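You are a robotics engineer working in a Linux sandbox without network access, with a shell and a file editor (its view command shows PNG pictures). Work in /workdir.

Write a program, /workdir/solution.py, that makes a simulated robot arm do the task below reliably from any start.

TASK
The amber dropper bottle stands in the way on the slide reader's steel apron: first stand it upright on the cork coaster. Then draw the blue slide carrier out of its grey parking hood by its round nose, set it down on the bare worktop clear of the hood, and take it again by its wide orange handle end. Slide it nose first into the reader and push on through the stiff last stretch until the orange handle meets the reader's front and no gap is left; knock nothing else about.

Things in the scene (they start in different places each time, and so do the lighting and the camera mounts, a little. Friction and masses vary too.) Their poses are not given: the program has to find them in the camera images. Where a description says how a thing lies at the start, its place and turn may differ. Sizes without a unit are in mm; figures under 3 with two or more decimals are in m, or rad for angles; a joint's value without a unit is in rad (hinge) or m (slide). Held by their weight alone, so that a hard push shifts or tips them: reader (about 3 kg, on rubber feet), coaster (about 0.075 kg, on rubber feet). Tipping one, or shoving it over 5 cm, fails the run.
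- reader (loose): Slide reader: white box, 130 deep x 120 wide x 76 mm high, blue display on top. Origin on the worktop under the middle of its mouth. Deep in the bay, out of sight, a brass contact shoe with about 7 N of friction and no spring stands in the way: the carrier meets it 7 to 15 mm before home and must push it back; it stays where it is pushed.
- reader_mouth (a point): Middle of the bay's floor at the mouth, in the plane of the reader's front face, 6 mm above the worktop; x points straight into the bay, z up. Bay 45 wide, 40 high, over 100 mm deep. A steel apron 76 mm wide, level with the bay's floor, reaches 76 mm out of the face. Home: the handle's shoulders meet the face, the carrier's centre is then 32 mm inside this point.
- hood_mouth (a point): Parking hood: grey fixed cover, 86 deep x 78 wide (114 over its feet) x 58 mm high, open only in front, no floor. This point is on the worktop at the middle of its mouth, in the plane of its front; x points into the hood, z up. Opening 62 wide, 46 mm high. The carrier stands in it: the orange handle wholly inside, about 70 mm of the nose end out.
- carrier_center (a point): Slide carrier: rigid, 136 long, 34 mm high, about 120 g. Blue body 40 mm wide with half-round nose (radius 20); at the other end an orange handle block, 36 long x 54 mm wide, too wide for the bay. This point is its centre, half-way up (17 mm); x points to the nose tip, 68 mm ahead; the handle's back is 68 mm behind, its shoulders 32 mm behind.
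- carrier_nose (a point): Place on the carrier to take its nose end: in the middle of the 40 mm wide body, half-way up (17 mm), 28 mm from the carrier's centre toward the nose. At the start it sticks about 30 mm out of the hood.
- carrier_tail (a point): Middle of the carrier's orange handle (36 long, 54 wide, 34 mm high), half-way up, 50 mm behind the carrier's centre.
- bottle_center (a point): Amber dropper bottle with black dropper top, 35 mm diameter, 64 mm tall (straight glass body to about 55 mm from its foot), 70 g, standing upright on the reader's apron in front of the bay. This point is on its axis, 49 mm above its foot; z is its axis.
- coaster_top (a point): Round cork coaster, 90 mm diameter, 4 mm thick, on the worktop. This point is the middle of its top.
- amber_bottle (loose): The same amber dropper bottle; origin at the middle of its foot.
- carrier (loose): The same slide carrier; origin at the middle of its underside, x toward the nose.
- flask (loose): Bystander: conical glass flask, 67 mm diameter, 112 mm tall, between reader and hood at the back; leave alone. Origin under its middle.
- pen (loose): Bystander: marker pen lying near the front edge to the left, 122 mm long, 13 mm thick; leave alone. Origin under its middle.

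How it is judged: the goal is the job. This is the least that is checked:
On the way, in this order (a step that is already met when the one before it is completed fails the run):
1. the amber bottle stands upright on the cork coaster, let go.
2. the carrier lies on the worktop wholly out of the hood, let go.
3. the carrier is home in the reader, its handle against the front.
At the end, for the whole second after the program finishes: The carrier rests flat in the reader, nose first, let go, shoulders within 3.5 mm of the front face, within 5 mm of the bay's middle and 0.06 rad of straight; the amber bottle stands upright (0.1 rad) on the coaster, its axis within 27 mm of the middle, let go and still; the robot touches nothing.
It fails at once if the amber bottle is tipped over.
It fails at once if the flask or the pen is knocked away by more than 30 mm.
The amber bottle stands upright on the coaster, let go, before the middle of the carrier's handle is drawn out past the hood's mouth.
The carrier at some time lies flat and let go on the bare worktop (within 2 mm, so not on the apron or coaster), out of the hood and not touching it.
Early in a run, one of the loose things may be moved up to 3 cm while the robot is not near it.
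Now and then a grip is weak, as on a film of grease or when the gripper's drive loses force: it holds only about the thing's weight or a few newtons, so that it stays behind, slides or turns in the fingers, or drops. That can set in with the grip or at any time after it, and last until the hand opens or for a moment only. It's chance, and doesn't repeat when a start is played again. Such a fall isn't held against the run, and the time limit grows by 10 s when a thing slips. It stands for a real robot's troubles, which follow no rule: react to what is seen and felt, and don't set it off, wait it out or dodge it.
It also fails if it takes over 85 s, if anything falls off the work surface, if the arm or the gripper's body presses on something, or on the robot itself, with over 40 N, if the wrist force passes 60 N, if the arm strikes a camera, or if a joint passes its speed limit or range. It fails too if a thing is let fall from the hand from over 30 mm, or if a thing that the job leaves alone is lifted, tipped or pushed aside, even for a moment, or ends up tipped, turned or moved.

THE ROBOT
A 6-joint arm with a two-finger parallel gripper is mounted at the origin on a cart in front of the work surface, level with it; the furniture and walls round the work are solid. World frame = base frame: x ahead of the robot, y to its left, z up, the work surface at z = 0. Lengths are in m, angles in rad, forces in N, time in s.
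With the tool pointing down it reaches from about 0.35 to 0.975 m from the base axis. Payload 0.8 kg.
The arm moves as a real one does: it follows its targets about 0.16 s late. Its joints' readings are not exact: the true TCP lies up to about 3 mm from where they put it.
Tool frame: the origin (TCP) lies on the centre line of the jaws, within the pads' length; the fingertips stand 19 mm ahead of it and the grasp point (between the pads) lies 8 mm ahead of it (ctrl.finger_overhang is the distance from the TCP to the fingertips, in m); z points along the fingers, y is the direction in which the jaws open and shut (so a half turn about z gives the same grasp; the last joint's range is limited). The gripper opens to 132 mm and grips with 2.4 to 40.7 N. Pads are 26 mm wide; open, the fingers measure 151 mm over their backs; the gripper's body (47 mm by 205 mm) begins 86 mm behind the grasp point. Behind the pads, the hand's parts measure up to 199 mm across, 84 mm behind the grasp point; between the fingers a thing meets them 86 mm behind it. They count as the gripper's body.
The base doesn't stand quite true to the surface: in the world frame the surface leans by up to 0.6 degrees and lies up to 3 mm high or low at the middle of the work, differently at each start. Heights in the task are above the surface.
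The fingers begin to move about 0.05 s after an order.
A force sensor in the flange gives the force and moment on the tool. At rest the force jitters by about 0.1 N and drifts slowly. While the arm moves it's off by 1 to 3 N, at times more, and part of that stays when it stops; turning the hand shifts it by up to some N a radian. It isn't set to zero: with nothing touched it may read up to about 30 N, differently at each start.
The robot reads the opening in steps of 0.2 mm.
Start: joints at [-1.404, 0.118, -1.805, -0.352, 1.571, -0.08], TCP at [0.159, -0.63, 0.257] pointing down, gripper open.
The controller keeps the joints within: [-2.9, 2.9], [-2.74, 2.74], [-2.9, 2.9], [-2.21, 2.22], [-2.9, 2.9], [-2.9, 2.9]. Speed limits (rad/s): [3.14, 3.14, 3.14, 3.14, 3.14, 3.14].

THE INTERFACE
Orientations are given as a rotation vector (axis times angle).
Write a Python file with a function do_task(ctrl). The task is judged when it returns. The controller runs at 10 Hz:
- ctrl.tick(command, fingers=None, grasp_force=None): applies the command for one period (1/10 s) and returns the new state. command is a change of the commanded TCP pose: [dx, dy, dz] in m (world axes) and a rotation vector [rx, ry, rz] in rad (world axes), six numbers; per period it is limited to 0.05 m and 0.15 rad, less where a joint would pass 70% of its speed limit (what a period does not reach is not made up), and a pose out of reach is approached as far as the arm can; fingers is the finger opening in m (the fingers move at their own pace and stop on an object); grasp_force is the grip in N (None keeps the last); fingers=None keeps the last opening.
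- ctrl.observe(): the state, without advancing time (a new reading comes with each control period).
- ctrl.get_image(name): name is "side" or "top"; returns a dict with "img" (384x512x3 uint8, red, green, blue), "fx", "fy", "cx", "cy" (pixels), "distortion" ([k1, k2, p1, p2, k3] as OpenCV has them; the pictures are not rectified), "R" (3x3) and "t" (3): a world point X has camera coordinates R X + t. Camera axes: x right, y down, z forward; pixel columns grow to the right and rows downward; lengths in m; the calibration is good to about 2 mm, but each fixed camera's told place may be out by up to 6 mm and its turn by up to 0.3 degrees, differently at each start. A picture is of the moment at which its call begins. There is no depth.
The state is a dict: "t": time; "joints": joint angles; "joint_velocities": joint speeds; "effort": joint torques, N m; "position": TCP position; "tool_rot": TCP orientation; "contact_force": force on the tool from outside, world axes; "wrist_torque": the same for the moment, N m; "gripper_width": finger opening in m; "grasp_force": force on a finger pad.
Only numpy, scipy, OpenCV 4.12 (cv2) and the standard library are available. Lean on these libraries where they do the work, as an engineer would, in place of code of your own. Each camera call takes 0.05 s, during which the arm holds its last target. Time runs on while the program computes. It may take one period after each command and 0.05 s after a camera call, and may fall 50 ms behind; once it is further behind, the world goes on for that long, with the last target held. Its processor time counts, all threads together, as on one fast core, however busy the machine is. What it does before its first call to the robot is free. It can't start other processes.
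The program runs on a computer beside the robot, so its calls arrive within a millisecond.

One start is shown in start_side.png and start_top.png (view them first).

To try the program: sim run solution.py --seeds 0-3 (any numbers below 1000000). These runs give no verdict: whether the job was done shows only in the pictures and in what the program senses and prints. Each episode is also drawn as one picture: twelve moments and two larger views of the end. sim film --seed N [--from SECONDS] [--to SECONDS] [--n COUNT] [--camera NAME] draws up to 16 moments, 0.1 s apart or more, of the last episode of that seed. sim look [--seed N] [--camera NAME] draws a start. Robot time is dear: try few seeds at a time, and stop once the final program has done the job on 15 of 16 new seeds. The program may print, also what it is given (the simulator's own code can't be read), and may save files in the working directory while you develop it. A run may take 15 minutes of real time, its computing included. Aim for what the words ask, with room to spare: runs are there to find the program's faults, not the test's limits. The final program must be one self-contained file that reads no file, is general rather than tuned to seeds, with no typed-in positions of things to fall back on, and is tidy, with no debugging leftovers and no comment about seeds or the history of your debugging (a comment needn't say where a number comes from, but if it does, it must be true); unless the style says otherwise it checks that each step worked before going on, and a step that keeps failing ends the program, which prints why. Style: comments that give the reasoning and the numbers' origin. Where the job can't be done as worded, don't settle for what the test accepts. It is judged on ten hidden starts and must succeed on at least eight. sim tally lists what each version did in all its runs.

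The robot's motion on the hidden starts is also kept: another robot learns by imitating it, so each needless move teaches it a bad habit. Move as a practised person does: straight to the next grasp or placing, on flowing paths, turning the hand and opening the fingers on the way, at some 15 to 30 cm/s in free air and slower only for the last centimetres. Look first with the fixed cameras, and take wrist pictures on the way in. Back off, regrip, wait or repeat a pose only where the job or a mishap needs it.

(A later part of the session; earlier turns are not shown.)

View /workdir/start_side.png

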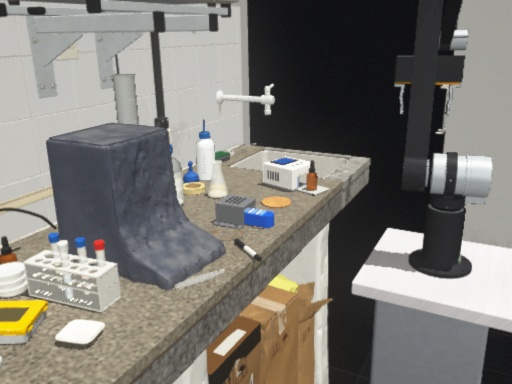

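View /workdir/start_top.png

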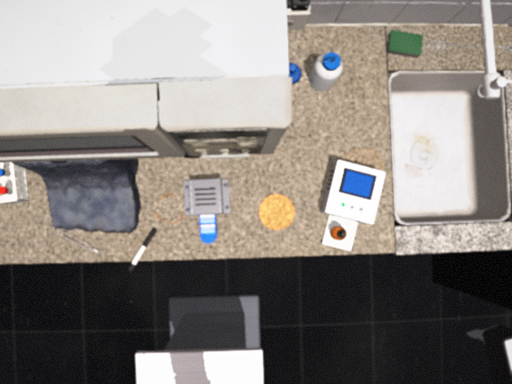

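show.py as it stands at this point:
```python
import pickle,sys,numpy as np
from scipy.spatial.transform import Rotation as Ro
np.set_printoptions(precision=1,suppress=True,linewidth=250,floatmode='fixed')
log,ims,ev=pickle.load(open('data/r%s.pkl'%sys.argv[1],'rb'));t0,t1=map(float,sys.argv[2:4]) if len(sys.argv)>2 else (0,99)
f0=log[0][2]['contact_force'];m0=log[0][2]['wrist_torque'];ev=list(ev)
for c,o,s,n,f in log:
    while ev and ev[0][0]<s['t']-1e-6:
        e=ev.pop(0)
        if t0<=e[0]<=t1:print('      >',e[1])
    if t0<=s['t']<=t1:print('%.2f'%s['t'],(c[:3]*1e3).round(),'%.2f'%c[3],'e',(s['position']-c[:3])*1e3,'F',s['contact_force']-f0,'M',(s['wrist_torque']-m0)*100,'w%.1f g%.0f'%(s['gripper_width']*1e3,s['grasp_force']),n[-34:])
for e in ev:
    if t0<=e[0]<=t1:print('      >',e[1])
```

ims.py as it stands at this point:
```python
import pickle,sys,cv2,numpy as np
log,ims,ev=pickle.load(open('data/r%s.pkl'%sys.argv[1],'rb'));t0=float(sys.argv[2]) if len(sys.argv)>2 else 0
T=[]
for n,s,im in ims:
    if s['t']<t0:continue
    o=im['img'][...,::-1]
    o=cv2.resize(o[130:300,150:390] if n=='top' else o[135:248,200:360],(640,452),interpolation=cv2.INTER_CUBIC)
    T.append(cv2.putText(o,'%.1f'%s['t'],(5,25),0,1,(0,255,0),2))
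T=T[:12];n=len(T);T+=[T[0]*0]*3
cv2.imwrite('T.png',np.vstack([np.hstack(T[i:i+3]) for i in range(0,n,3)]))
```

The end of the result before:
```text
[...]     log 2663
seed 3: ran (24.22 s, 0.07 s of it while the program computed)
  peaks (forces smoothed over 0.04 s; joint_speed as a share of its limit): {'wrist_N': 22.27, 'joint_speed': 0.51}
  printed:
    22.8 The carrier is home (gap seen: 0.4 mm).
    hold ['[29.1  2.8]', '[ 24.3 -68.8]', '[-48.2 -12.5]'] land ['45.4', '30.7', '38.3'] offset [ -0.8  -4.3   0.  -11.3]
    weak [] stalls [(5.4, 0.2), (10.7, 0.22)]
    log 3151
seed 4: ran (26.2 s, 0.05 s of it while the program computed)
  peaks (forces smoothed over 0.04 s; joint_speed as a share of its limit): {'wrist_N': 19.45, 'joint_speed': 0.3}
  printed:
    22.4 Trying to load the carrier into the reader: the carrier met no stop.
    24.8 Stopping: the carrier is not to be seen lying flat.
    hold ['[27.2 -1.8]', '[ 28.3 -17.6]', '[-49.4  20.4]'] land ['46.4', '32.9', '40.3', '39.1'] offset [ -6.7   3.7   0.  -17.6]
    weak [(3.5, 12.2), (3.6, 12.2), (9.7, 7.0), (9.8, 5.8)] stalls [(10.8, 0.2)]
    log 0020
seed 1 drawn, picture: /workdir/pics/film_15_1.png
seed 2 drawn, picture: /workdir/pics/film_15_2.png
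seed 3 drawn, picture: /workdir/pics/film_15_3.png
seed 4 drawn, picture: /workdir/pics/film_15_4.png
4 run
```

```bash
cd /workdir; python3 show.py 4170 10.3 17.3 | cut -c1-190; python3 ims.py 4170 10
```

View /workdir/T.png

```bash
cd /workdir; python3 show.py 4170 24.8 27 | cut -c1-190;  python3 show.py 0020 18.3 25 | cut -c1-190;  python3 show.py 0020 9.2 10.3 | cut -c1-190
```

View /workdir/pics/film_15_4.png

```text
10.30 [402.0  -4.0  37.0] -0.03 e [15.6 -0.9  0.3] F [ 3.4  3.9 -0.8] M [ -3.1  13.6 -19.9] w39.9 g40 rrier/rest_carrier/draw_out/follow
10.40 [393.0  -3.0  37.0] -0.03 e [14.4 -0.8  0.6] F [ 2.2  4.9 -1.3] M [ -4.0  13.8 -20.4] w39.9 g40 rrier/rest_carrier/draw_out/follow
10.50 [387.0  -3.0  37.0] -0.03 e [10.4 -0.5  0.6] F [ 2.2  4.7 -1.3] M [ -3.4  15.6 -19.3] w39.9 g40 rrier/rest_carrier/draw_out/follow
10.60 [385.0  -3.0  37.0] -0.03 e [ 5.4 -0.3  0.5] F [ 2.6  4.7 -1.3] M [ -3.0  16.5 -19.4] w39.9 g40 rrier/rest_carrier/draw_out/follow
      > fit ['PLATE_EDGES'] [385.6   2.5 -40.7] d[0.  0.  1.4] sup 1.00 seen 1.00
      > fit ['READER_EDGES'] [ 563.7 -295.7   75. ] d[-0.1 -0.  -0. ] sup 0.98 seen 1.00
      > fit ['COASTER_EDGES'] [ 553.9 -150.    -0. ] d[-0.  -0.1  0. ] sup 1.00 seen 1.00
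      > fit ['BOTTLE_EDGES'] [ 557.4 -150.    78.9] d[ 0.1  0.2 -0. ] sup 1.00 seen 1.00
      > fit ['CARRIER_EDGES'] [ 413.9    3.1 3090.8] d[  4.3   1.6 -10.1] sup 1.00 seen 0.58
      > check_hold [ 28.2 -15.6]
10.82 [384.0  -4.0  41.0] -0.05 e [ 1.3  0.9 -3.0] F [ 1.6  5.4 -1.3] M [ -2.6  12.8 -19.7] w39.9 g40 est_carrier/set_down/travel/follow
10.92 [382.0  -8.0  44.0] -0.10 e [ 1.9  4.1 -3.7] F [ 2.1  5.4 -0.9] M [ -1.8  14.0 -19.7] w39.9 g40 est_carrier/set_down/travel/follow
11.02 [380.0 -15.0  44.0] -0.18 e [ 2.7  8.8 -0.9] F [ 1.4  4.9 -0.7] M [ -1.7  13.2 -18.6] w39.9 g40 est_carrier/set_down/travel/follow
11.12 [379.0 -22.0  44.0] -0.28 e [ 2.6 12.8  0.3] F [ 2.1  4.8 -0.4] M [  3.2  13.2 -17.6] w39.9 g40 est_carrier/set_down/travel/follow
11.22 [379.0 -30.0  44.0] -0.38 e [ 1.4 11.9  0.6] F [ 1.8  5.2 -0.3] M [ -1.1  13.3 -17.9] w39.9 g40 est_carrier/set_down/travel/follow
11.32 [379.0 -37.0  44.0] -0.48 e [ 0.1 11.2  0.7] F [ 1.6  6.4 -0.3] M [ -1.0  11.6 -17.0] w39.9 g40 est_carrier/set_down/travel/follow
11.42 [380.0 -45.0  44.0] -0.58 e [-1.5 11.8  0.7] F [ 2.7  3.9 -2.4] M [  0.9  10.4 -15.6] w39.9 g40 est_carrier/set_down/travel/follow
11.52 [382.0 -52.0  44.0] -0.68 e [-4.1 12.2  0.4] F [ 2.3  1.9 -1.1] M [  1.1   7.9 -14.1] w39.9 g40 est_carrier/set_down/travel/follow
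11.62 [385.0 -60.0  44.0] -0.78 e [-8.5 13.1 -1.9] F [-0.2  2.2 -1.4] M [  1.2   9.6 -13.3] w39.9 g14 est_carrier/set_down/travel/follow
11.72 [388.0 -68.0  44.0] -0.88 e [-9.9 14.2 -2.3] F [ 1.7  0.5 -0.4] M [ 2.7  6.1 -9.6] w39.9 g9 est_carrier/set_down/travel/follow
11.82 [392.0 -75.0  44.0] -0.98 e [-10.1  15.3  -1.8] F [ 1.9  2.5 -0.3] M [ 1.8  3.1 -8.8] w39.9 g9 est_carrier/set_down/travel/follow
11.92 [397.0 -83.0  44.0] -1.08 e [-11.1  15.4  -1.8] F [ 1.1  2.1 -0.0] M [ 1.5  3.8 -7.5] w39.9 g9 est_carrier/set_down/travel/follow
12.02 [402.0 -91.0  44.0] -1.17 e [-12.0  15.5  -1.8] F [ 3.3  0.1 -1.1] M [ 2.8  2.5 -5.7] w39.9 g9 est_carrier/set_down/travel/follow
12.12 [408.0 -98.0  44.0] -1.27 e [-12.7  15.7  -1.7] F [ 1.3  1.7 -1.7] M [ 2.3  1.6 -3.4] w39.9 g9 est_carrier/set_down/travel/follow
12.22 [ 414.0 -106.0   44.0] -1.36 e [-13.4  15.9  -1.7] F [1.3 0.8 0.6] M [ 3.0  0.8 -2.3] w39.9 g9 est_carrier/set_down/travel/follow
12.32 [ 420.0 -114.0   44.0] -1.46 e [-14.1  16.0  -1.6] F [ 0.3 -0.4 -1.6] M [ 2.9  0.2 -0.4] w39.9 g9 est_carrier/set_down/travel/follow
12.42 [ 427.0 -122.0   44.0] -1.55 e [-14.7  16.2  -1.6] F [-0.9 -0.8  0.9] M [ 2.0 -0.7  1.4] w39.9 g9 est_carrier/set_down/travel/follow
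12.52 [ 435.0 -130.0   44.0] -1.64 e [-15.2  16.3  -1.5] F [-1.6  0.2  1.7] M [ 1.6 -1.7  2.8] w39.9 g9 est_carrier/set_down/travel/follow
12.62 [ 443.0 -138.0   44.0] -1.73 e [-15.6  16.4  -1.4] F [-0.2 -0.3  0.1] M [ 2.3 -2.4  4.8] w39.9 g9 est_carrier/set_down/travel/follow
12.72 [ 450.0 -146.0   44.0] -1.82 e [-15.4  16.1  -1.2] F [-2.4 -2.0  1.3] M [ 0.5 -2.9  6.2] w39.9 g9 est_carrier/set_down/travel/follow
12.82 [ 456.0 -152.0   44.0] -1.88 e [-13.8  14.4  -0.8] F [-0.8 -0.7 -0.3] M [-0.4 -5.2  8.1] w39.9 g9 est_carrier/set_down/travel/follow
12.92 [ 461.0 -157.0   43.0] -1.93 e [-11.7  12.2   0.3] F [-1.0 -0.5  0.9] M [-1.2 -5.5  8.1] w39.9 g9 est_carrier/set_down/travel/follow
13.02 [ 464.0 -159.0   39.0] -1.96 e [-8.9  9.1  3.6] F [-2.6 -1.7  0.0] M [-2.2 -6.5  9.4] w39.9 g9 est_carrier/set_down/travel/follow
13.12 [ 465.0 -160.0   36.0] -1.97 e [-6.7  6.6  3.5] F [-2.3  0.1  0.0] M [-0.7 -6.2 10.5] w39.9 g9 est_carrier/set_down/travel/follow
13.22 [ 465.0 -160.0   35.0] -1.97 e [-4.4  4.0  2.2] F [-1.4 -1.2  0.3] M [-1.5 -5.8 10.2] w39.9 g9 rest_carrier/set_down/w/touch_down
13.32 [ 465.0 -160.0   33.0] -1.97 e [-2.0  1.9  2.6] F [-2.5  0.3  1.2] M [6.3 8.7 9.9] w39.9 g9 rest_carrier/set_down/w/touch_down
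13.42 [ 465.0 -160.0   32.0] -1.97 e [-0.4  0.8  3.1] F [-3.0 -0.8  1.1] M [5.5 7.8 9.6] w39.9 g9 rest_carrier/set_down/w/touch_down
13.52 [ 465.0 -160.0   30.0] -1.97 e [-0.4  0.6  2.7] F [-2.9 -0.1  1.3] M [ 6.3  9.3 10.6] w40.0 g9 rest_carrier/set_down/w/touch_down
13.62 [ 465.0 -160.0   29.0] -1.97 e [-0.2  0.2  2.6] F [-3.0 -0.7  0.8] M [6.4 8.4 9.2] w40.0 g9 rest_carrier/set_down/w/touch_down
13.72 [ 465.0 -160.0   28.0] -1.97 e [-0.2  0.0  2.5] F [-3.4 -0.8  0.7] M [5.9 8.4 9.7] w40.0 g9 rest_carrier/set_down/w/touch_down
13.82 [ 465.0 -160.0   26.0] -1.97 e [-0.0 -0.2  2.6] F [-2.3 -0.8  0.6] M [ 6.1  7.8 10.6] w40.0 g9 rest_carrier/set_down/w/touch_down
13.92 [ 465.0 -160.0   25.0] -1.97 e [ 0.1 -0.4  2.7] F [-3.1 -0.3  1.2] M [6.1 8.5 9.5] w40.0 g9 rest_carrier/set_down/w/touch_down
14.02 [ 465.0 -160.0   23.0] -1.97 e [ 0.3 -0.6  2.9] F [-2.7 -0.9  0.7] M [ 4.9  8.2 10.3] w40.0 g9 rest_carrier/set_down/w/touch_down
14.12 [ 465.0 -160.0   22.0] -1.97 e [ 0.5 -0.7  3.0] F [-2.6 -0.8  1.0] M [5.0 9.0 8.9] w40.0 g9 rest_carrier/set_down/w/touch_down
14.22 [ 465.0 -160.0   21.0] -1.97 e [ 0.7 -0.8  3.2] F [-2.7 -0.8  1.1] M [4.9 8.3 9.9] w40.0 g9 rest_carrier/set_down/w/touch_down
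14.32 [ 465.0 -160.0   19.0] -1.97 e [ 0.8 -0.9  3.3] F [-3.3 -0.7  1.2] M [5.5 9.1 9.7] w40.0 g9 rest_carrier/set_down/w/touch_down
14.42 [ 465.0 -160.0   18.0] -1.97 e [ 1.0 -1.0  3.4] F [-3.3 -0.6  0.7] M [ 4.9  8.8 10.3] w40.0 g9 rest_carrier/set_down/w/touch_down
14.52 [ 465.0 -160.0   16.0] -1.97 e [ 1.4 -1.3  3.9] F [-2.9 -0.3  1.0] M [ 0.2 -1.9  9.8] w40.0 g9 rest_carrier/set_down/w/touch_down
14.62 [ 465.0 -160.0   15.0] -1.97 e [ 2.8 -2.2  5.3] F [-2.9 -0.0  4.8] M [ 9.7 17.9  9.3] w40.0 g10 rest_carrier/set_down/w/touch_down
14.72 [ 465.0 -160.0   20.0] -1.97 e [ 3.5 -2.7  0.0] F [-2.3 -0.9  5.5] M [ 2.0  2.9 11.1] w40.0 g9 rest_carrier/set_down/w/touch_down
      > touch_down 20.3
14.82 [ 465.0 -160.0   20.0] -1.97 e [ 3.3 -2.6  0.1] F [-0.1 -2.1  2.7] M [-19.0 -45.8  11.3] w44.4 g1 rier/rest_carrier/set_down/release
14.92 [ 465.0 -160.0   20.0] -1.97 e [ 2.2 -2.1  0.0] F [-0.4 -1.2  2.5] M [-16.5 -38.3  12.5] w62.2 g1 rier/rest_carrier/set_down/release
15.02 [ 465.0 -160.0   20.0] -1.97 e [ 1.2 -1.8 -0.1] F [-0.8 -2.5  2.0] M [-12.5 -27.5  12.7] w70.8 g1 rier/rest_carrier/set_down/release
      > fit ['PLATE_EDGES'] [  460.8  -154.2 -1980.7] d[-0.1  1.2 -7. ] sup 0.50 seen 1.00
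      > fit ['READER_EDGES'] [ 563.7 -295.6   75.1] d[0.  0.  0.1] sup 0.96 seen 1.00
      > fit ['COASTER_EDGES'] [ 553.9 -150.    -0. ] d[ 0.1 -0.  -0. ] sup 1.00 seen 0.64
      > fit ['BOTTLE_EDGES'] [ 557.3 -150.1   78.9] d[-0.1 -0.1 -0. ] sup 0.95 seen 0.92
      > fit ['CARRIER_EDGES'] [ 451.6 -178.3 1162.2] d[  0.5   1.7 -21.3] sup 1.00 seen 0.48
      > check_hold [24.4  0.5]
15.17 [ 463.0 -163.0   20.0] -1.97 e [ 1.2  1.7 -0.1] F [-1.4 -1.6  1.4] M [-10.1 -23.0  13.3] w71.9 g1 load_carrier/take_handle/follow
15.27 [ 460.0 -172.0   20.0] -1.97 e [ 4.2 10.4 -0.1] F [-1.2 -0.3  1.3] M [ -3.0 -27.0  11.9] w71.9 g1 load_carrier/take_handle/follow
15.37 [ 454.0 -186.0   20.0] -1.97 e [ 9.3 23.4  0.1] F [-0.6  1.7  3.7] M [ 72.3 -16.0  -6.5] w72.1 g2 load_carrier/take_handle/follow
15.47 [ 447.0 -203.0   20.0] -1.97 e [ 8.6 23.6 -0.2] F [-6.0 -2.3  6.3] M [56.9 48.0 -6.6] w72.1 g3 load_carrier/take_handle/follow
15.57 [ 442.0 -216.0   20.0] -1.97 e [13.4 35.3  0.2] F [-6.2 11.4 12.6] M [234.3 119.6 -22.0] w72.1 g7 load_carrier/take_handle/follow
15.67 [ 456.0 -188.0   20.0] -1.97 e [-0.3  6.3  0.2] F [-8.6 15.2 17.8] M [366.2 164.6 -16.4] w72.1 g9 ad_carrier/take_handle/follow/halt
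15.77 [ 456.0 -188.0   20.0] -1.97 e [-7.9 -9.6  0.2] F [-1.9  0.3 -6.2] M [-17.5   9.0  26.0] w74.5 g0 recover_carrier/release
15.87 [ 456.0 -188.0   24.0] -1.97 e [ -9.6 -12.5  -3.1] F [-4.7 -4.7  0.4] M [-28.2  13.7  11.2] w75.8 g0 ier/stand_back/reach/travel/follow
15.97 [ 456.0 -188.0   34.0] -1.97 e [ -4.3   2.0 -13.1] F [-1.5  0.5  1.4] M [ 21.0 -20.8  12.3] w75.9 g0 ier/stand_back/reach/travel/follow
16.07 [ 455.0 -188.0   49.0] -1.97 e [ -8.4  -1.4 -23.2] F [-3.7 -1.4 -2.6] M [ 2.1 -2.5 11.3] w75.9 g0 ier/stand_back/reach/travel/follow
16.17 [ 455.0 -188.0   60.0] -1.98 e [ -6.9  -6.7 -21.5] F [-3.4 -0.8  0.8] M [-17.2  -0.2  12.0] w76.1 g0 ier/stand_back/reach/travel/follow
16.27 [ 451.0 -186.0   66.0] -2.01 e [ -1.1  -4.1 -15.4] F [-2.0  0.4 -0.2] M [-1.1 -8.4 11.2] w76.1 g0 ier/stand_back/reach/travel/follow
16.37 [ 443.0 -183.0   69.0] -2.07 e [ 5.6 -4.8 -8.8] F [-3.1 -0.8 -0.6] M [-0.3 -4.4 12.3] w76.1 g0 ier/stand_back/reach/travel/follow
16.47 [ 432.0 -178.0   72.0] -2.16 e [16.5 -7.9 -1.5] F [-2.0 -1.0 -0.7] M [ -3.5 -14.7  13.1] w76.1 g0 ier/stand_back/reach/travel/follow
16.57 [ 419.0 -173.0   75.0] -2.27 e [19.2 -8.7 -2.0] F [-3.8 -0.9 -1.0] M [-2.9 -6.8 13.6] w76.1 g0 ier/stand_back/reach/travel/follow
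16.67 [ 406.0 -168.0   78.0] -2.38 e [21.0 -8.7 -1.7] F [-3.0 -2.1  0.2] M [-3.6 -8.4 14.9] w76.1 g0 ier/stand_back/reach/travel/follow
16.77 [ 393.0 -163.0   81.0] -2.49 e [21.5 -8.7 -1.5] F [-3.5 -1.0  0.3] M [-4.1 -8.4 16.6] w76.1 g0 ier/stand_back/reach/travel/follow
16.87 [ 380.0 -158.0   84.0] -2.60 e [21.5 -8.6 -1.4] F [-3.6 -0.7 -1.2] M [-4.7 -8.6 17.9] w76.1 g0 ier/stand_back/reach/travel/follow
16.97 [ 367.0 -152.0   88.0] -2.71 e [21.6 -8.6 -1.2] F [-4.7 -1.8  2.5] M [-7.0 -8.4 18.5] w76.1 g0 ier/stand_back/reach/travel/follow
17.07 [ 354.0 -147.0   91.0] -2.82 e [21.4 -8.6 -1.1] F [-6.2  0.1 -0.7] M [-7.2 -8.5 17.7] w76.1 g0 ier/stand_back/reach/travel/follow
17.17 [ 343.0 -142.0   94.0] -2.91 e [20.1 -8.0 -0.6] F [-4.4  1.2 -0.2] M [-8.5 -7.7 17.9] w76.1 g0 ier/stand_back/reach/travel/follow
17.27 [ 333.0 -139.0   96.0] -2.99 e [17.5 -7.1  0.0] F [-5.7 -0.9 -1.2] M [-9.3 -7.2 19.2] w76.1 g0 ier/stand_back/reach/travel/follow
```

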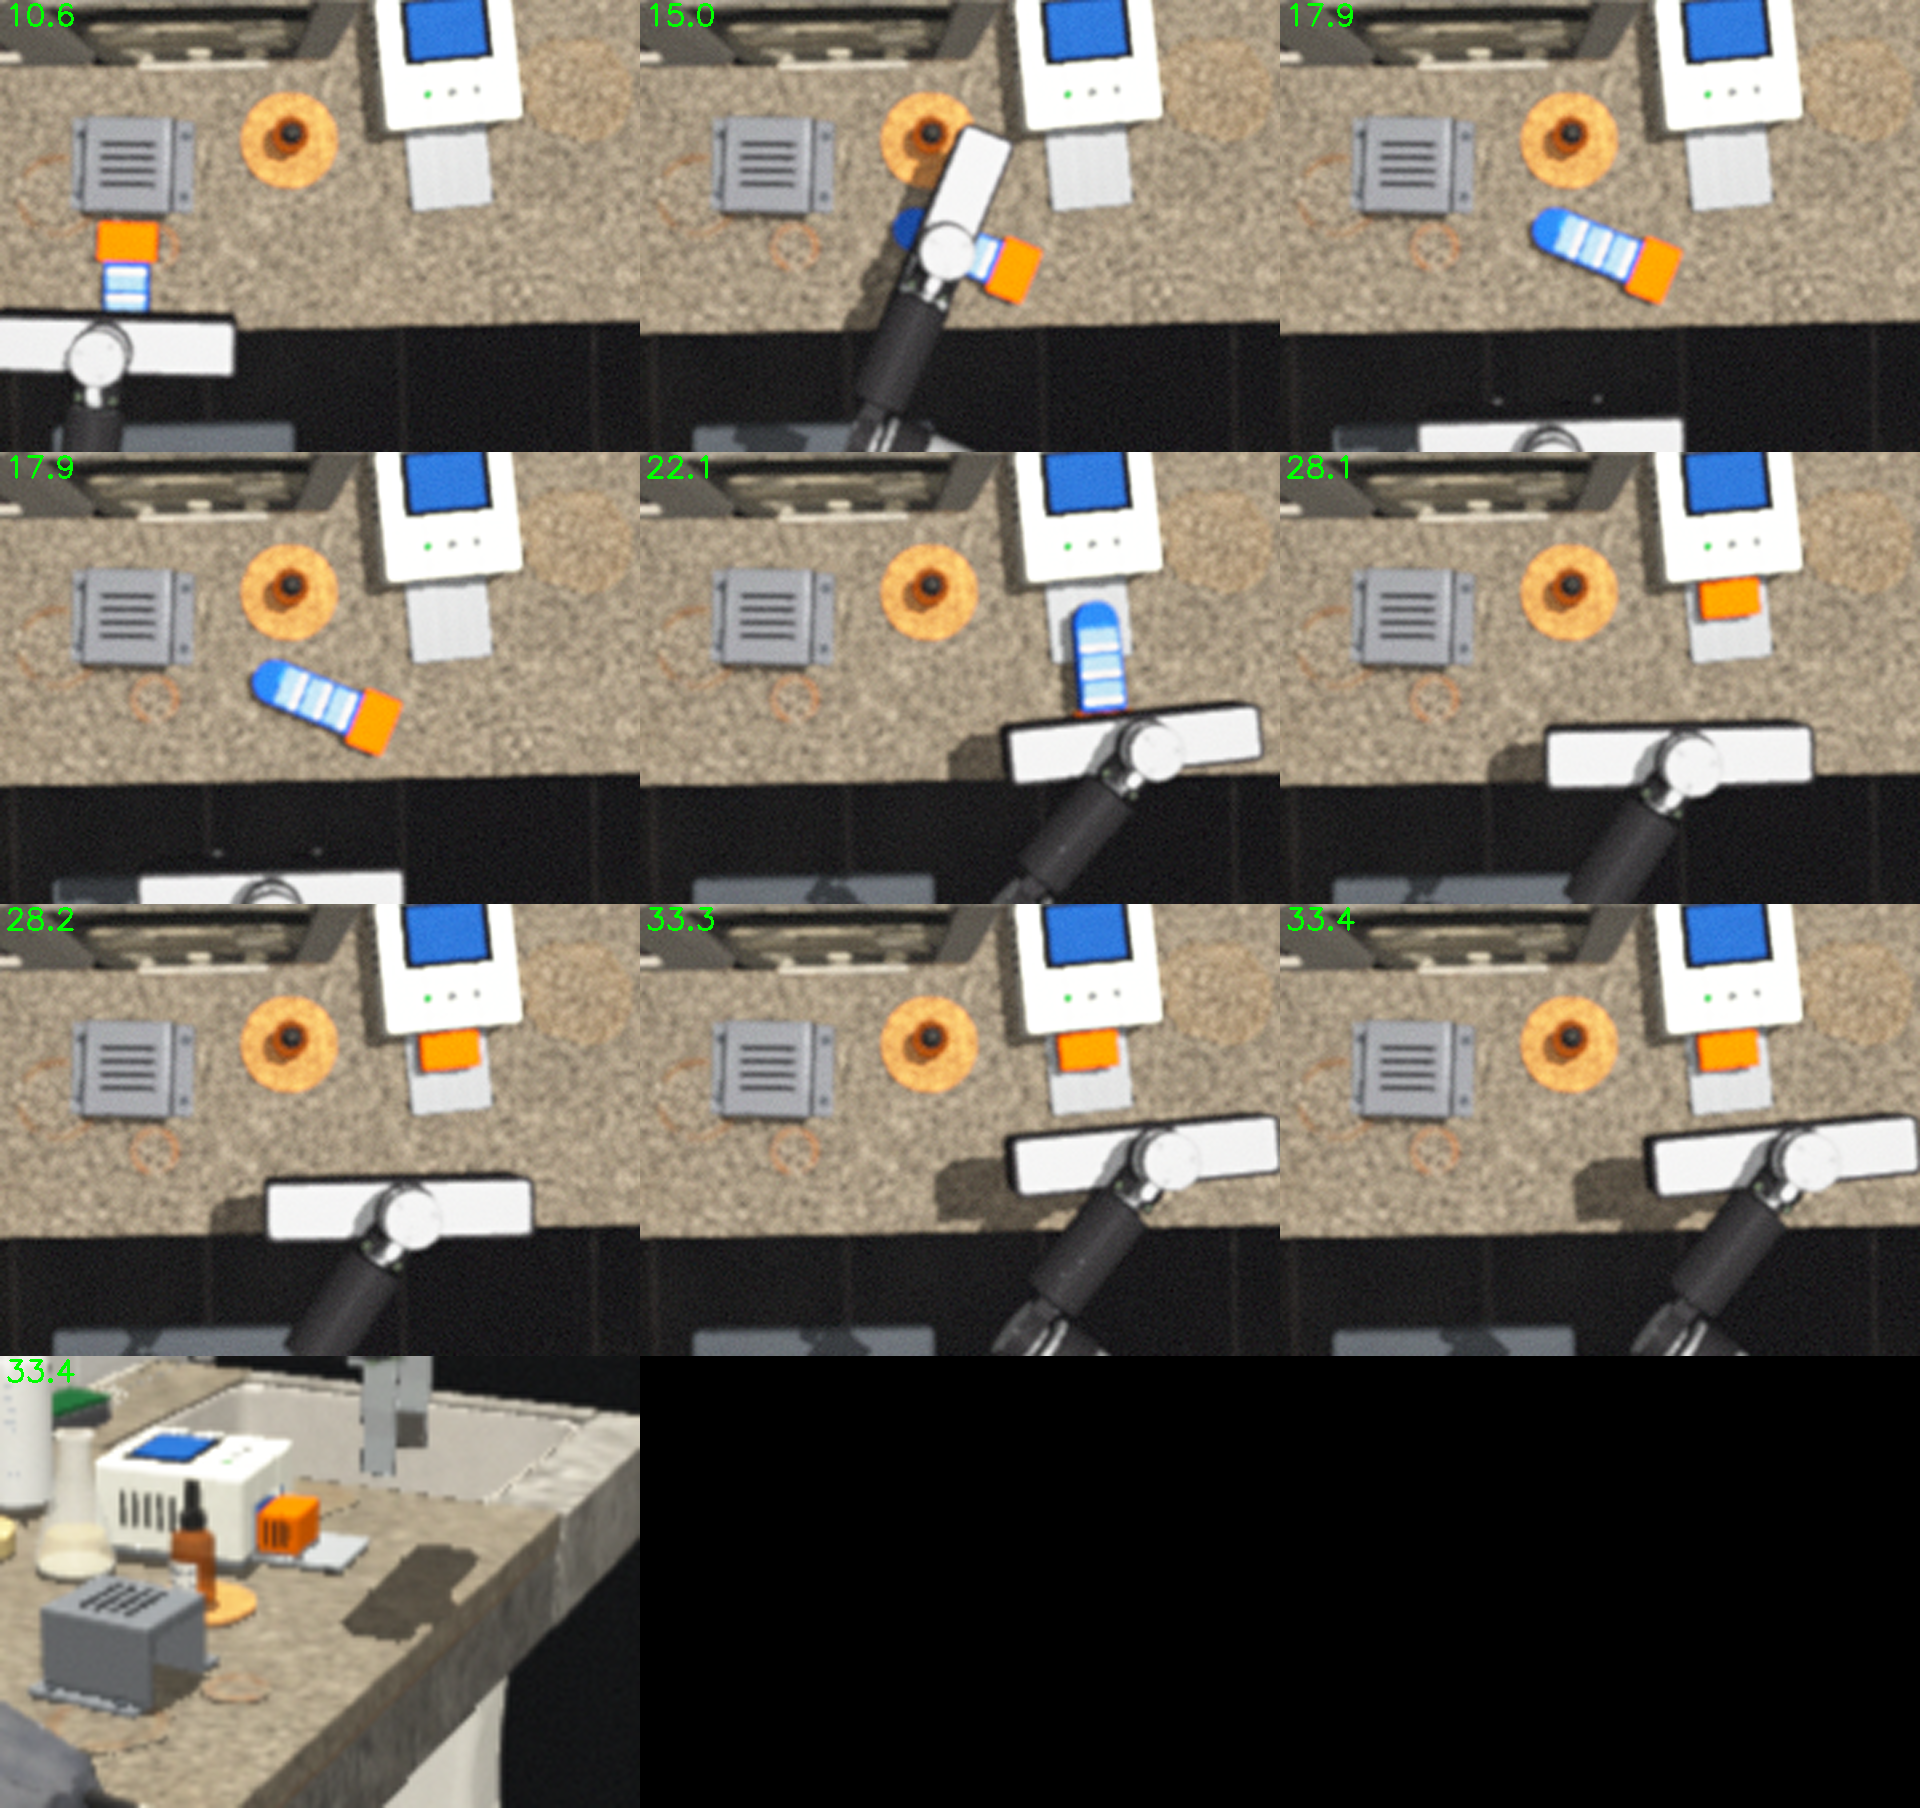

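```text
24.82 [ 550.0 -304.0   26.0] -3.04 e [-8.3 -5.0  0.2] F [-17.5   4.9  10.1] M [ 62.7 183.6  47.8] w53.9 g40 load_carrier/slide_home
24.92 [ 552.0 -303.0   27.0] -3.04 e [-8.4 -5.3 -0.4] F [-17.0   4.3   8.8] M [ 49.4 169.3  45.0] w53.9 g40 load_carrier/slide_home
25.02 [ 554.0 -303.0   27.0] -3.04 e [-8.8 -5.6 -0.9] F [-15.8   2.8   7.0] M [ 32.6 147.9  44.9] w53.9 g40 load_carrier/slide_home
25.12 [ 556.0 -303.0   27.0] -3.04 e [-9.5 -5.7 -1.2] F [-15.6   2.7   6.5] M [ 23.5 138.0  42.3] w53.9 g40 load_carrier/slide_home
25.22 [ 557.0 -302.0   28.0] -3.04 e [-10.0  -5.8  -1.4] F [-15.4   3.0   5.5] M [ 15.9 129.6  42.0] w53.9 g40 load_carrier/slide_home
25.32 [ 559.0 -302.0   28.0] -3.04 e [-10.2  -5.8  -1.5] F [-15.1   2.6   5.4] M [ 11.3 124.4  39.4] w53.9 g40 load_carrier/slide_home
25.42 [ 561.0 -302.0   28.0] -3.04 e [-11.4  -6.0  -1.7] F [-19.8   4.2   8.8] M [ 57.7 194.5  21.0] w53.9 g40 load_carrier/slide_home
25.52 [ 562.0 -302.0   28.0] -3.04 e [-12.4  -6.4  -2.2] F [-23.7   5.9  13.1] M [105.0 275.2  12.9] w53.9 g40 load_carrier/slide_home
25.62 [ 563.0 -301.0   29.0] -3.04 e [-12.8  -7.0  -3.3] F [-24.4   6.1  13.5] M [111.7 293.2  12.4] w53.9 g40 load_carrier/slide_home
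25.72 [ 563.0 -300.0   30.0] -3.04 e [-13.1  -7.6  -4.3] F [-23.7   5.4  12.8] M [102.2 284.8  11.7] w53.9 g40 load_carrier/slide_home
25.82 [ 550.0 -308.0   26.0] -3.04 e [6.5 3.8 1.0] F [-6.0  1.0 -3.6] M [-18.5  -7.7  15.9] w58.4 g0 load_carrier/leave_and_check/halt
25.92 [ 550.0 -308.0   26.0] -3.04 e [6.1 6.8 0.5] F [-13.4   4.8   3.2] M [ 26.1 103.5 -16.0] w69.9 g4 ad_carrier/leave_and_check/release
26.02 [ 548.0 -308.0   29.0] -3.04 e [ 7.6  7.3 -2.5] F [-14.0   6.1   6.0] M [ 43.1 109.7  -6.9] w71.6 g4 oad_carrier/leave_and_check/follow
26.12 [ 544.0 -308.0   36.0] -3.04 e [12.0  6.9 -9.8] F [-5.9  0.9 -1.7] M [-9.1 -5.8 17.6] w71.9 g0 oad_carrier/leave_and_check/follow
26.22 [ 556.0 -301.0   27.0] -3.04 e [-0.2 -3.6  7.2] F [-5.5  1.1  0.8] M [-15.7  -5.7  17.6] w71.9 g0 arrier/leave_and_check/follow/halt
26.32 [ 556.0 -301.0   27.0] -3.04 e [-2.6 -3.6  4.9] F [-5.8  2.2 -0.4] M [-6.3 -1.0 17.8] w74.4 g0 recover_carrier/release
26.42 [ 556.0 -301.0   30.0] -3.04 e [-2.7 -5.9  1.1] F [-6.6  0.5  0.0] M [-15.3  -8.3  18.5] w75.8 g0 ier/stand_back/reach/travel/follow
26.52 [ 556.0 -301.0   40.0] -3.04 e [-1.8 -2.6 -9.7] F [-5.2  1.1 -0.0] M [-12.1  -9.6  18.4] w75.9 g0 ier/stand_back/reach/travel/follow
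26.62 [ 556.0 -301.0   57.0] -3.04 e [ -3.7   0.8 -24.5] F [-6.0  1.6 -2.1] M [-10.5  -6.5  18.6] w75.9 g0 ier/stand_back/reach/travel/follow
26.72 [ 556.0 -301.0   76.0] -3.04 e [ -4.5  -0.1 -30.7] F [-7.3  1.2 -0.3] M [-11.6  -8.4  18.1] w76.1 g0 ier/stand_back/reach/travel/follow
26.82 [ 555.0 -301.0   92.0] -3.04 e [ -4.0  -0.3 -28.9] F [-7.1  0.3 -0.2] M [-11.0  -8.4  17.9] w76.1 g0 ier/stand_back/reach/travel/follow
26.92 [ 554.0 -300.0  103.0] -3.04 e [ -1.5  -1.4 -22.7] F [-6.5  1.7  1.3] M [-12.0 -10.4  18.5] w76.1 g0 ier/stand_back/reach/travel/follow
18.35 [ 399.0 -348.0   40.0] -3.42 e [-2.2  0.1  2.6] F [ 2.1  4.1 -2.1] M [19.5 11.0 -7.6] w53.9 g40 arrier/present_to_bay/w/touch_down
18.45 [ 399.0 -348.0   39.0] -3.42 e [-1.4 -0.7  2.4] F [ 0.8  5.2 -0.6] M [17.9 10.4 -7.2] w53.9 g40 arrier/present_to_bay/w/touch_down
18.55 [ 399.0 -348.0   38.0] -3.42 e [-0.3 -1.4  3.2] F [ 1.4  4.7 -0.3] M [17.1  6.6 -6.8] w53.9 g40 arrier/present_to_bay/w/touch_down
18.65 [ 399.0 -348.0   36.0] -3.42 e [ 0.4 -2.1  4.0] F [1.0 5.0 1.1] M [15.2  3.0 -6.8] w53.9 g40 arrier/present_to_bay/w/touch_down
18.75 [ 399.0 -348.0   40.0] -3.42 e [ 0.8 -2.7 -0.1] F [1.1 4.9 1.7] M [12.7  1.7 -6.8] w53.9 g40 arrier/present_to_bay/w/touch_down
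      > touch_down 40.3
18.85 [ 399.0 -348.0   42.0] -3.42 e [ 0.9 -2.6 -2.1] F [1.6 4.7 1.7] M [ 2.4 -7.6 -7.8] w53.9 g40 load_carrier/present_to_bay
18.95 [ 403.0 -350.0   42.0] -3.42 e [-3.9 -0.1 -1.9] F [1.7 4.4 1.9] M [ -2.1 -13.3 -11.6] w53.9 g40 load_carrier/slide_home
19.05 [ 409.0 -352.0   42.0] -3.42 e [-8.1  1.8 -1.3] F [1.2 4.5 0.3] M [  7.2   3.8 -10.5] w53.9 g40 load_carrier/slide_home
19.15 [ 415.0 -354.0   42.0] -3.42 e [-9.4  3.8 -0.5] F [ 2.0  5.2 -1.0] M [21.0 10.2 -7.3] w53.9 g40 load_carrier/slide_home
19.25 [ 420.0 -355.0   42.0] -3.42 e [-9.7  3.7 -0.0] F [ 1.1  5.1 -1.6] M [20.0 15.0 -6.9] w53.9 g40 load_carrier/slide_home
19.35 [ 426.0 -357.0   42.0] -3.42 e [-9.1  3.3  0.6] F [ 1.6  5.5 -0.6] M [20.1 13.2 -8.2] w53.9 g40 load_carrier/slide_home
19.45 [ 432.0 -359.0   42.0] -3.42 e [-8.9  3.0  0.6] F [ 0.4  5.5 -2.0] M [19.8 13.3 -6.8] w53.9 g40 load_carrier/slide_home
19.55 [ 442.0 -363.0   42.0] -3.42 e [-13.3   4.2   0.5] F [ 1.3  5.3 -1.9] M [20.7 16.3 -7.1] w53.9 g40 load_carrier/slide_home
19.65 [ 455.0 -367.0   41.0] -3.42 e [-16.9   5.3   0.4] F [ 1.6  5.0 -1.6] M [19.9 16.8 -7.3] w53.9 g40 load_carrier/slide_home
19.75 [ 467.0 -371.0   41.0] -3.42 e [-17.9   5.4   0.7] F [ 0.8  4.8 -2.2] M [19.6 14.5 -7.0] w53.9 g40 load_carrier/slide_home
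19.85 [ 479.0 -375.0   41.0] -3.42 e [-18.1   5.4   0.8] F [ 1.0  3.6 -2.1] M [19.4 14.4 -7.2] w53.9 g40 load_carrier/slide_home
19.95 [ 490.0 -378.0   41.0] -3.42 e [-16.3   4.9   0.8] F [ 1.9  4.7 -2.4] M [20.1 13.1 -7.5] w53.9 g40 load_carrier/slide_home
20.05 [ 496.0 -380.0   40.0] -3.42 e [-11.6   3.5   0.9] F [ 2.9  4.4 -1.2] M [18.3 10.8 -7.4] w53.9 g40 load_carrier/slide_home
20.15 [ 498.0 -381.0   40.0] -3.42 e [-6.4  1.8  0.9] F [ 2.2  5.4 -0.9] M [20.1  9.9 -7.2] w53.9 g40 load_carrier/slide_home
20.25 [ 500.0 -382.0   40.0] -3.42 e [-5.0  1.1  0.6] F [ 0.1  6.1 -0.2] M [32.0 33.7 -6.9] w53.9 g40 load_carrier/slide_home
20.35 [ 503.0 -382.0   40.0] -3.42 e [-7.6  0.1 -0.5] F [-6.0  8.6  5.0] M [ 68.6 105.6   1.7] w53.9 g40 load_carrier/slide_home
20.45 [ 505.0 -383.0   40.0] -3.42 e [-7.6 -0.0 -0.7] F [-6.6  9.7  5.8] M [ 84.8 123.2  -2.9] w53.9 g40 load_carrier/slide_home
20.55 [ 507.0 -383.0   40.0] -3.42 e [-7.5 -0.1 -1.0] F [-6.8  8.9  5.4] M [ 83.6 122.7  -3.1] w53.9 g40 load_carrier/slide_home
20.65 [ 508.0 -384.0   41.0] -3.42 e [-7.5 -0.0 -1.2] F [-6.9  9.5  5.0] M [ 81.7 119.2  -3.8] w53.9 g40 load_carrier/slide_home
20.75 [ 510.0 -385.0   41.0] -3.42 e [-7.6 -0.0 -1.4] F [-6.7  9.3  4.4] M [ 79.9 118.4  -5.1] w53.9 g40 load_carrier/slide_home
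20.85 [ 512.0 -385.0   41.0] -3.42 e [-7.7  0.1 -1.5] F [-6.7  8.8  4.5] M [ 79.3 116.5  -5.8] w53.9 g40 load_carrier/slide_home
20.95 [ 514.0 -386.0   41.0] -3.42 e [-8.5  0.4 -1.8] F [-9.8 11.6  6.8] M [111.9 159.3  -9.4] w53.9 g40 load_carrier/slide_home
21.05 [ 515.0 -386.0   42.0] -3.42 e [-9.6  0.5 -2.4] F [-13.1  13.9  11.1] M [173.4 237.2  -9.9] w53.9 g40 load_carrier/slide_home
21.15 [ 516.0 -386.0   43.0] -3.42 e [-8.9 -0.4 -3.3] F [-9.9 10.5  7.1] M [115.4 171.9  -7.4] w53.9 g40 load_carrier/slide_home
21.25 [ 517.0 -386.0   43.0] -3.42 e [-9.9 -0.2 -3.8] F [-11.3  11.5   7.9] M [130.3 191.4  -6.0] w53.9 g40 load_carrier/slide_home
21.35 [ 518.0 -386.0   44.0] -3.42 e [-10.8   0.0  -4.4] F [-12.2  12.1   8.3] M [149.0 217.1  -9.2] w53.9 g40 load_carrier/slide_home
21.45 [ 519.0 -386.0   44.0] -3.42 e [-11.0  -0.2  -5.0] F [-10.1  10.4   5.3] M [114.3 178.9  -6.1] w53.9 g40 load_carrier/slide_home
21.55 [ 520.0 -387.0   44.0] -3.42 e [-11.7  -0.1  -5.2] F [-10.8  10.8   5.3] M [113.9 180.7  -4.8] w53.9 g40 load_carrier/slide_home
21.65 [ 521.0 -387.0   45.0] -3.42 e [-12.1  -0.1  -5.4] F [-10.4  10.5   4.8] M [108.8 176.7  -3.8] w53.9 g40 load_carrier/slide_home
21.75 [ 522.0 -387.0   45.0] -3.42 e [-12.4  -0.1  -5.6] F [-10.7  10.4   4.6] M [106.2 174.9  -3.9] w53.9 g40 load_carrier/slide_home
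21.85 [ 523.0 -388.0   45.0] -3.42 e [-12.5  -0.1  -5.7] F [-10.9  10.3   4.3] M [105.5 175.4  -3.1] w53.9 g40 load_carrier/slide_home
21.95 [ 524.0 -388.0   45.0] -3.42 e [-12.6  -0.1  -5.8] F [-10.7   9.9   4.5] M [103.3 174.2  -2.6] w53.9 g40 load_carrier/slide_home
22.05 [ 525.0 -389.0   45.0] -3.42 e [-12.8  -0.2  -5.9] F [-9.8 10.4  4.3] M [102.9 173.6  -2.3] w53.9 g40 load_carrier/slide_home
22.15 [ 526.0 -389.0   45.0] -3.42 e [-13.0  -0.2  -6.0] F [-9.8 10.0  3.8] M [101.8 175.4  -3.1] w53.9 g40 load_carrier/slide_home
22.25 [ 528.0 -389.0   46.0] -3.42 e [-13.2  -0.2  -6.0] F [-9.9 10.6  3.7] M [102.1 175.6  -3.0] w53.9 g40 load_carrier/slide_home
22.35 [ 514.0 -389.0   40.0] -3.42 e [ 0.9 -0.3  0.1] F [-8.0  9.2  2.3] M [ 85.6 155.5  -4.8] w53.9 g40 load_carrier/slide_home/halt
22.45 [ 514.0 -389.0   38.0] -3.42 e [ 0.7 -0.5  1.1] F [-6.5 10.3  1.8] M [ 95.1 148.5  -7.7] w53.9 g40 recover_carrier/w/touch_down
22.55 [ 514.0 -389.0   37.0] -3.42 e [ 0.6 -0.5  2.5] F [-5.2  9.6  3.7] M [108.3 160.7  -9.7] w53.9 g40 recover_carrier/w/touch_down
22.65 [ 514.0 -389.0   35.0] -3.42 e [ 0.6 -0.5  3.8] F [-6.1 10.4  5.0] M [135.0 187.1  -9.6] w53.9 g40 recover_carrier/w/touch_down
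22.75 [ 514.0 -389.0   39.0] -3.42 e [ 0.6 -0.5 -0.0] F [-7.3 11.4  7.6] M [162.3 216.3  -9.9] w53.9 g40 recover_carrier/w/touch_down
      > touch_down 39.1
22.85 [ 514.0 -389.0   39.0] -3.42 e [5.8 0.3 1.7] F [ 0.9  3.9 -2.8] M [16.6  5.1 -8.5] w58.2 g0 recover_carrier/release
22.95 [ 514.0 -389.0   39.0] -3.42 e [7.5 2.4 2.0] F [ 3.0  4.7 -1.7] M [16.1  4.1 -6.4] w72.7 g0 recover_carrier/release
23.05 [ 514.0 -389.0   43.0] -3.42 e [ 8.0  3.8 -1.3] F [1.6 5.3 1.0] M [17.6  5.4 -8.0] w75.6 g0 ier/stand_back/reach/travel/follow
23.15 [ 514.0 -389.0   52.0] -3.42 e [  6.5   5.4 -10.9] F [ 2.5  5.5 -0.2] M [25.4  0.3 -7.1] w75.9 g0 ier/stand_back/reach/travel/follow
23.25 [ 514.0 -389.0   69.0] -3.42 e [  0.3   1.3 -21.7] F [ 1.4  5.2 -0.4] M [13.3  9.6 -7.7] w75.9 g0 ier/stand_back/reach/travel/follow
23.35 [ 514.0 -389.0   86.0] -3.42 e [ -1.7  -0.2 -25.4] F [3.2 6.4 0.1] M [18.8  1.3 -7.1] w76.1 g0 ier/stand_back/reach/travel/follow
23.45 [ 514.0 -389.0   98.0] -3.42 e [ -7.9  -3.6 -25.6] F [ 1.8  5.0 -0.4] M [18.5  6.8 -8.1] w76.1 g0 ier/stand_back/reach/travel/follow
23.55 [ 511.0 -386.0  106.0] -3.41 e [ -3.2  -4.3 -18.8] F [ 1.8  5.5 -0.7] M [16.5  3.0 -7.5] w76.1 g0 ier/stand_back/reach/travel/follow
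23.65 [ 502.0 -380.0  108.0] -3.39 e [ 5.3 -9.0 -8.8] F [ 1.5  4.7 -0.6] M [17.1  6.3 -7.9] w76.1 g0 ier/stand_back/reach/travel/follow
23.75 [ 488.0 -369.0  107.0] -3.36 e [ 17.4 -17.7   3.1] F [2.6 4.7 1.4] M [12.6 -1.5 -7.5] w76.1 g0 ier/stand_back/reach/travel/follow
23.85 [ 470.0 -356.0  106.0] -3.31 e [ 23.4 -21.9   5.1] F [3.5 4.2 1.1] M [16.2  2.8 -7.2] w76.1 g0 ier/stand_back/reach/travel/follow
23.95 [ 451.0 -341.0  104.0] -3.27 e [ 26.1 -24.0   4.9] F [ 2.7  3.1 -1.2] M [15.1  4.0 -6.6] w76.1 g0 ier/stand_back/reach/travel/follow
24.05 [ 434.0 -328.0  103.0] -3.22 e [ 25.9 -23.7   5.9] F [4.0 6.3 1.1] M [16.1  5.9 -5.5] w76.1 g0 ier/stand_back/reach/travel/follow
24.15 [ 420.0 -318.0  102.0] -3.19 e [ 22.5 -20.7   5.4] F [ 2.7  5.5 -0.2] M [17.7  7.4 -4.8] w76.1 g0 ier/stand_back/reach/travel/follow
24.25 [ 409.0 -309.0  101.0] -3.16 e [ 18.5 -17.5   5.3] F [ 2.1  5.1 -1.0] M [16.9  7.5 -3.9] w76.1 g0 ier/stand_back/reach/travel/follow
24.35 [ 401.0 -303.0  100.0] -3.14 e [ 14.1 -14.0   5.0] F [ 2.3  4.0 -1.0] M [16.2  8.2 -3.2] w76.1 g0 ier/stand_back/reach/travel/follow
24.45 [ 397.0 -300.0  100.0] -3.13 e [  9.6 -10.6   4.6] F [ 1.5  4.9 -0.8] M [16.5  8.7 -3.6] w76.1 g0 ier/stand_back/reach/travel/follow
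24.55 [ 395.0 -299.0  100.0] -3.13 e [ 4.9 -6.4  3.3] F [ 1.0  5.1 -0.2] M [15.7  8.1 -3.4] w76.1 g0 ier/stand_back/reach/travel/follow
24.65 [ 395.0 -299.0  100.0] -3.13 e [ 1.5 -3.0  2.0] F [ 1.2  5.4 -0.0] M [16.2  8.1 -2.5] w76.1 g0 recover_carrier/stand_back/settle
24.75 [ 395.0 -299.0  100.0] -3.13 e [ 0.4 -1.6  1.4] F [ 1.5  4.7 -0.1] M [15.8  6.7 -2.9] w76.1 g0 recover_carrier/stand_back/settle
      > fit ['PLATE_EDGES'] [  388.8  -296.2 -3146.8] d[ 0.5 -0.  -3.1] sup 0.97 seen 1.00
      > fit ['CARRIER_EDGES'] [ 554.3 -401.7 -294.8] d[ 6.5 -6.1 20.9] sup 0.46 seen 0.33
      > fit ['CARRIER_EDGES'] [  343.9  -436.5 -1451.5] d[ -3.3  -3.8 -51.5] sup 0.22 seen 0.52
      > fit ['CARRIER_EDGES'] [553.8 164.7 148.2] d[-4.7  1.9  8.2] sup 0.17 seen 1.00
9.25 [446.0  31.0  31.0] -0.15 e [0.1 0.2 0.8] F [ 2.9 -1.1  0.4] M [  4.2  -9.7 -22.8] w63.6 g0 load_carrier/rest_carrier/grip
9.35 [446.0  31.0  31.0] -0.15 e [-0.0 -0.2  0.6] F [ 2.2 -1.1  0.7] M [  3.6  -9.4 -22.6] w45.7 g0 load_carrier/rest_carrier/grip
9.45 [446.0  31.0  31.0] -0.15 e [-0.1 -0.7  0.6] F [ 2.6 -1.0  0.7] M [  5.2  -3.2 -23.0] w39.9 g40 load_carrier/rest_carrier/grip
9.55 [446.0  31.0  31.0] -0.15 e [-0.1 -0.7  0.6] F [ 2.7 -0.9  1.0] M [  4.7  -2.4 -22.6] w39.9 g40 load_carrier/rest_carrier/grip
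9.65 [443.0  32.0  33.0] -0.15 e [ 2.3 -1.2 -1.7] F [ 3.1 -1.0  0.8] M [  3.7 -15.6 -22.7] w40.0 g7 rrier/rest_carrier/draw_out/follow
9.75 [435.0  33.0  37.0] -0.15 e [ 8.6 -2.9 -4.9] F [ 3.8 -0.9  0.5] M [  2.4 -20.5 -22.7] w40.0 g6 rrier/rest_carrier/draw_out/follow
9.85 [423.0  35.0  37.0] -0.15 e [12.7 -5.4 -3.8] F [ 2.1 -2.5 -0.0] M [  3.8  -3.1 -22.4] w39.9 g40 rrier/rest_carrier/draw_out/follow
9.95 [412.0  37.0  37.0] -0.15 e [13.8 -6.9 -2.8] F [ 2.5 -2.7 -1.8] M [  3.9  -7.2 -21.7] w39.9 g40 rrier/rest_carrier/draw_out/follow
10.05 [401.0  39.0  37.0] -0.15 e [15.1 -6.6 -1.2] F [ 1.0 -1.5 -1.8] M [  4.8  -6.7 -23.1] w39.9 g40 rrier/rest_carrier/draw_out/follow
10.15 [389.0  41.0  37.0] -0.15 e [15.7 -6.2 -0.2] F [ 2.1 -1.4 -1.5] M [  2.0  -5.9 -22.4] w39.9 g40 rrier/rest_carrier/draw_out/follow
10.25 [378.0  43.0  37.0] -0.15 e [15.9 -4.5  0.2] F [ 3.4 -0.2 -1.7] M [  3.9  -4.3 -22.1] w39.9 g40 rrier/rest_carrier/draw_out/follow
```

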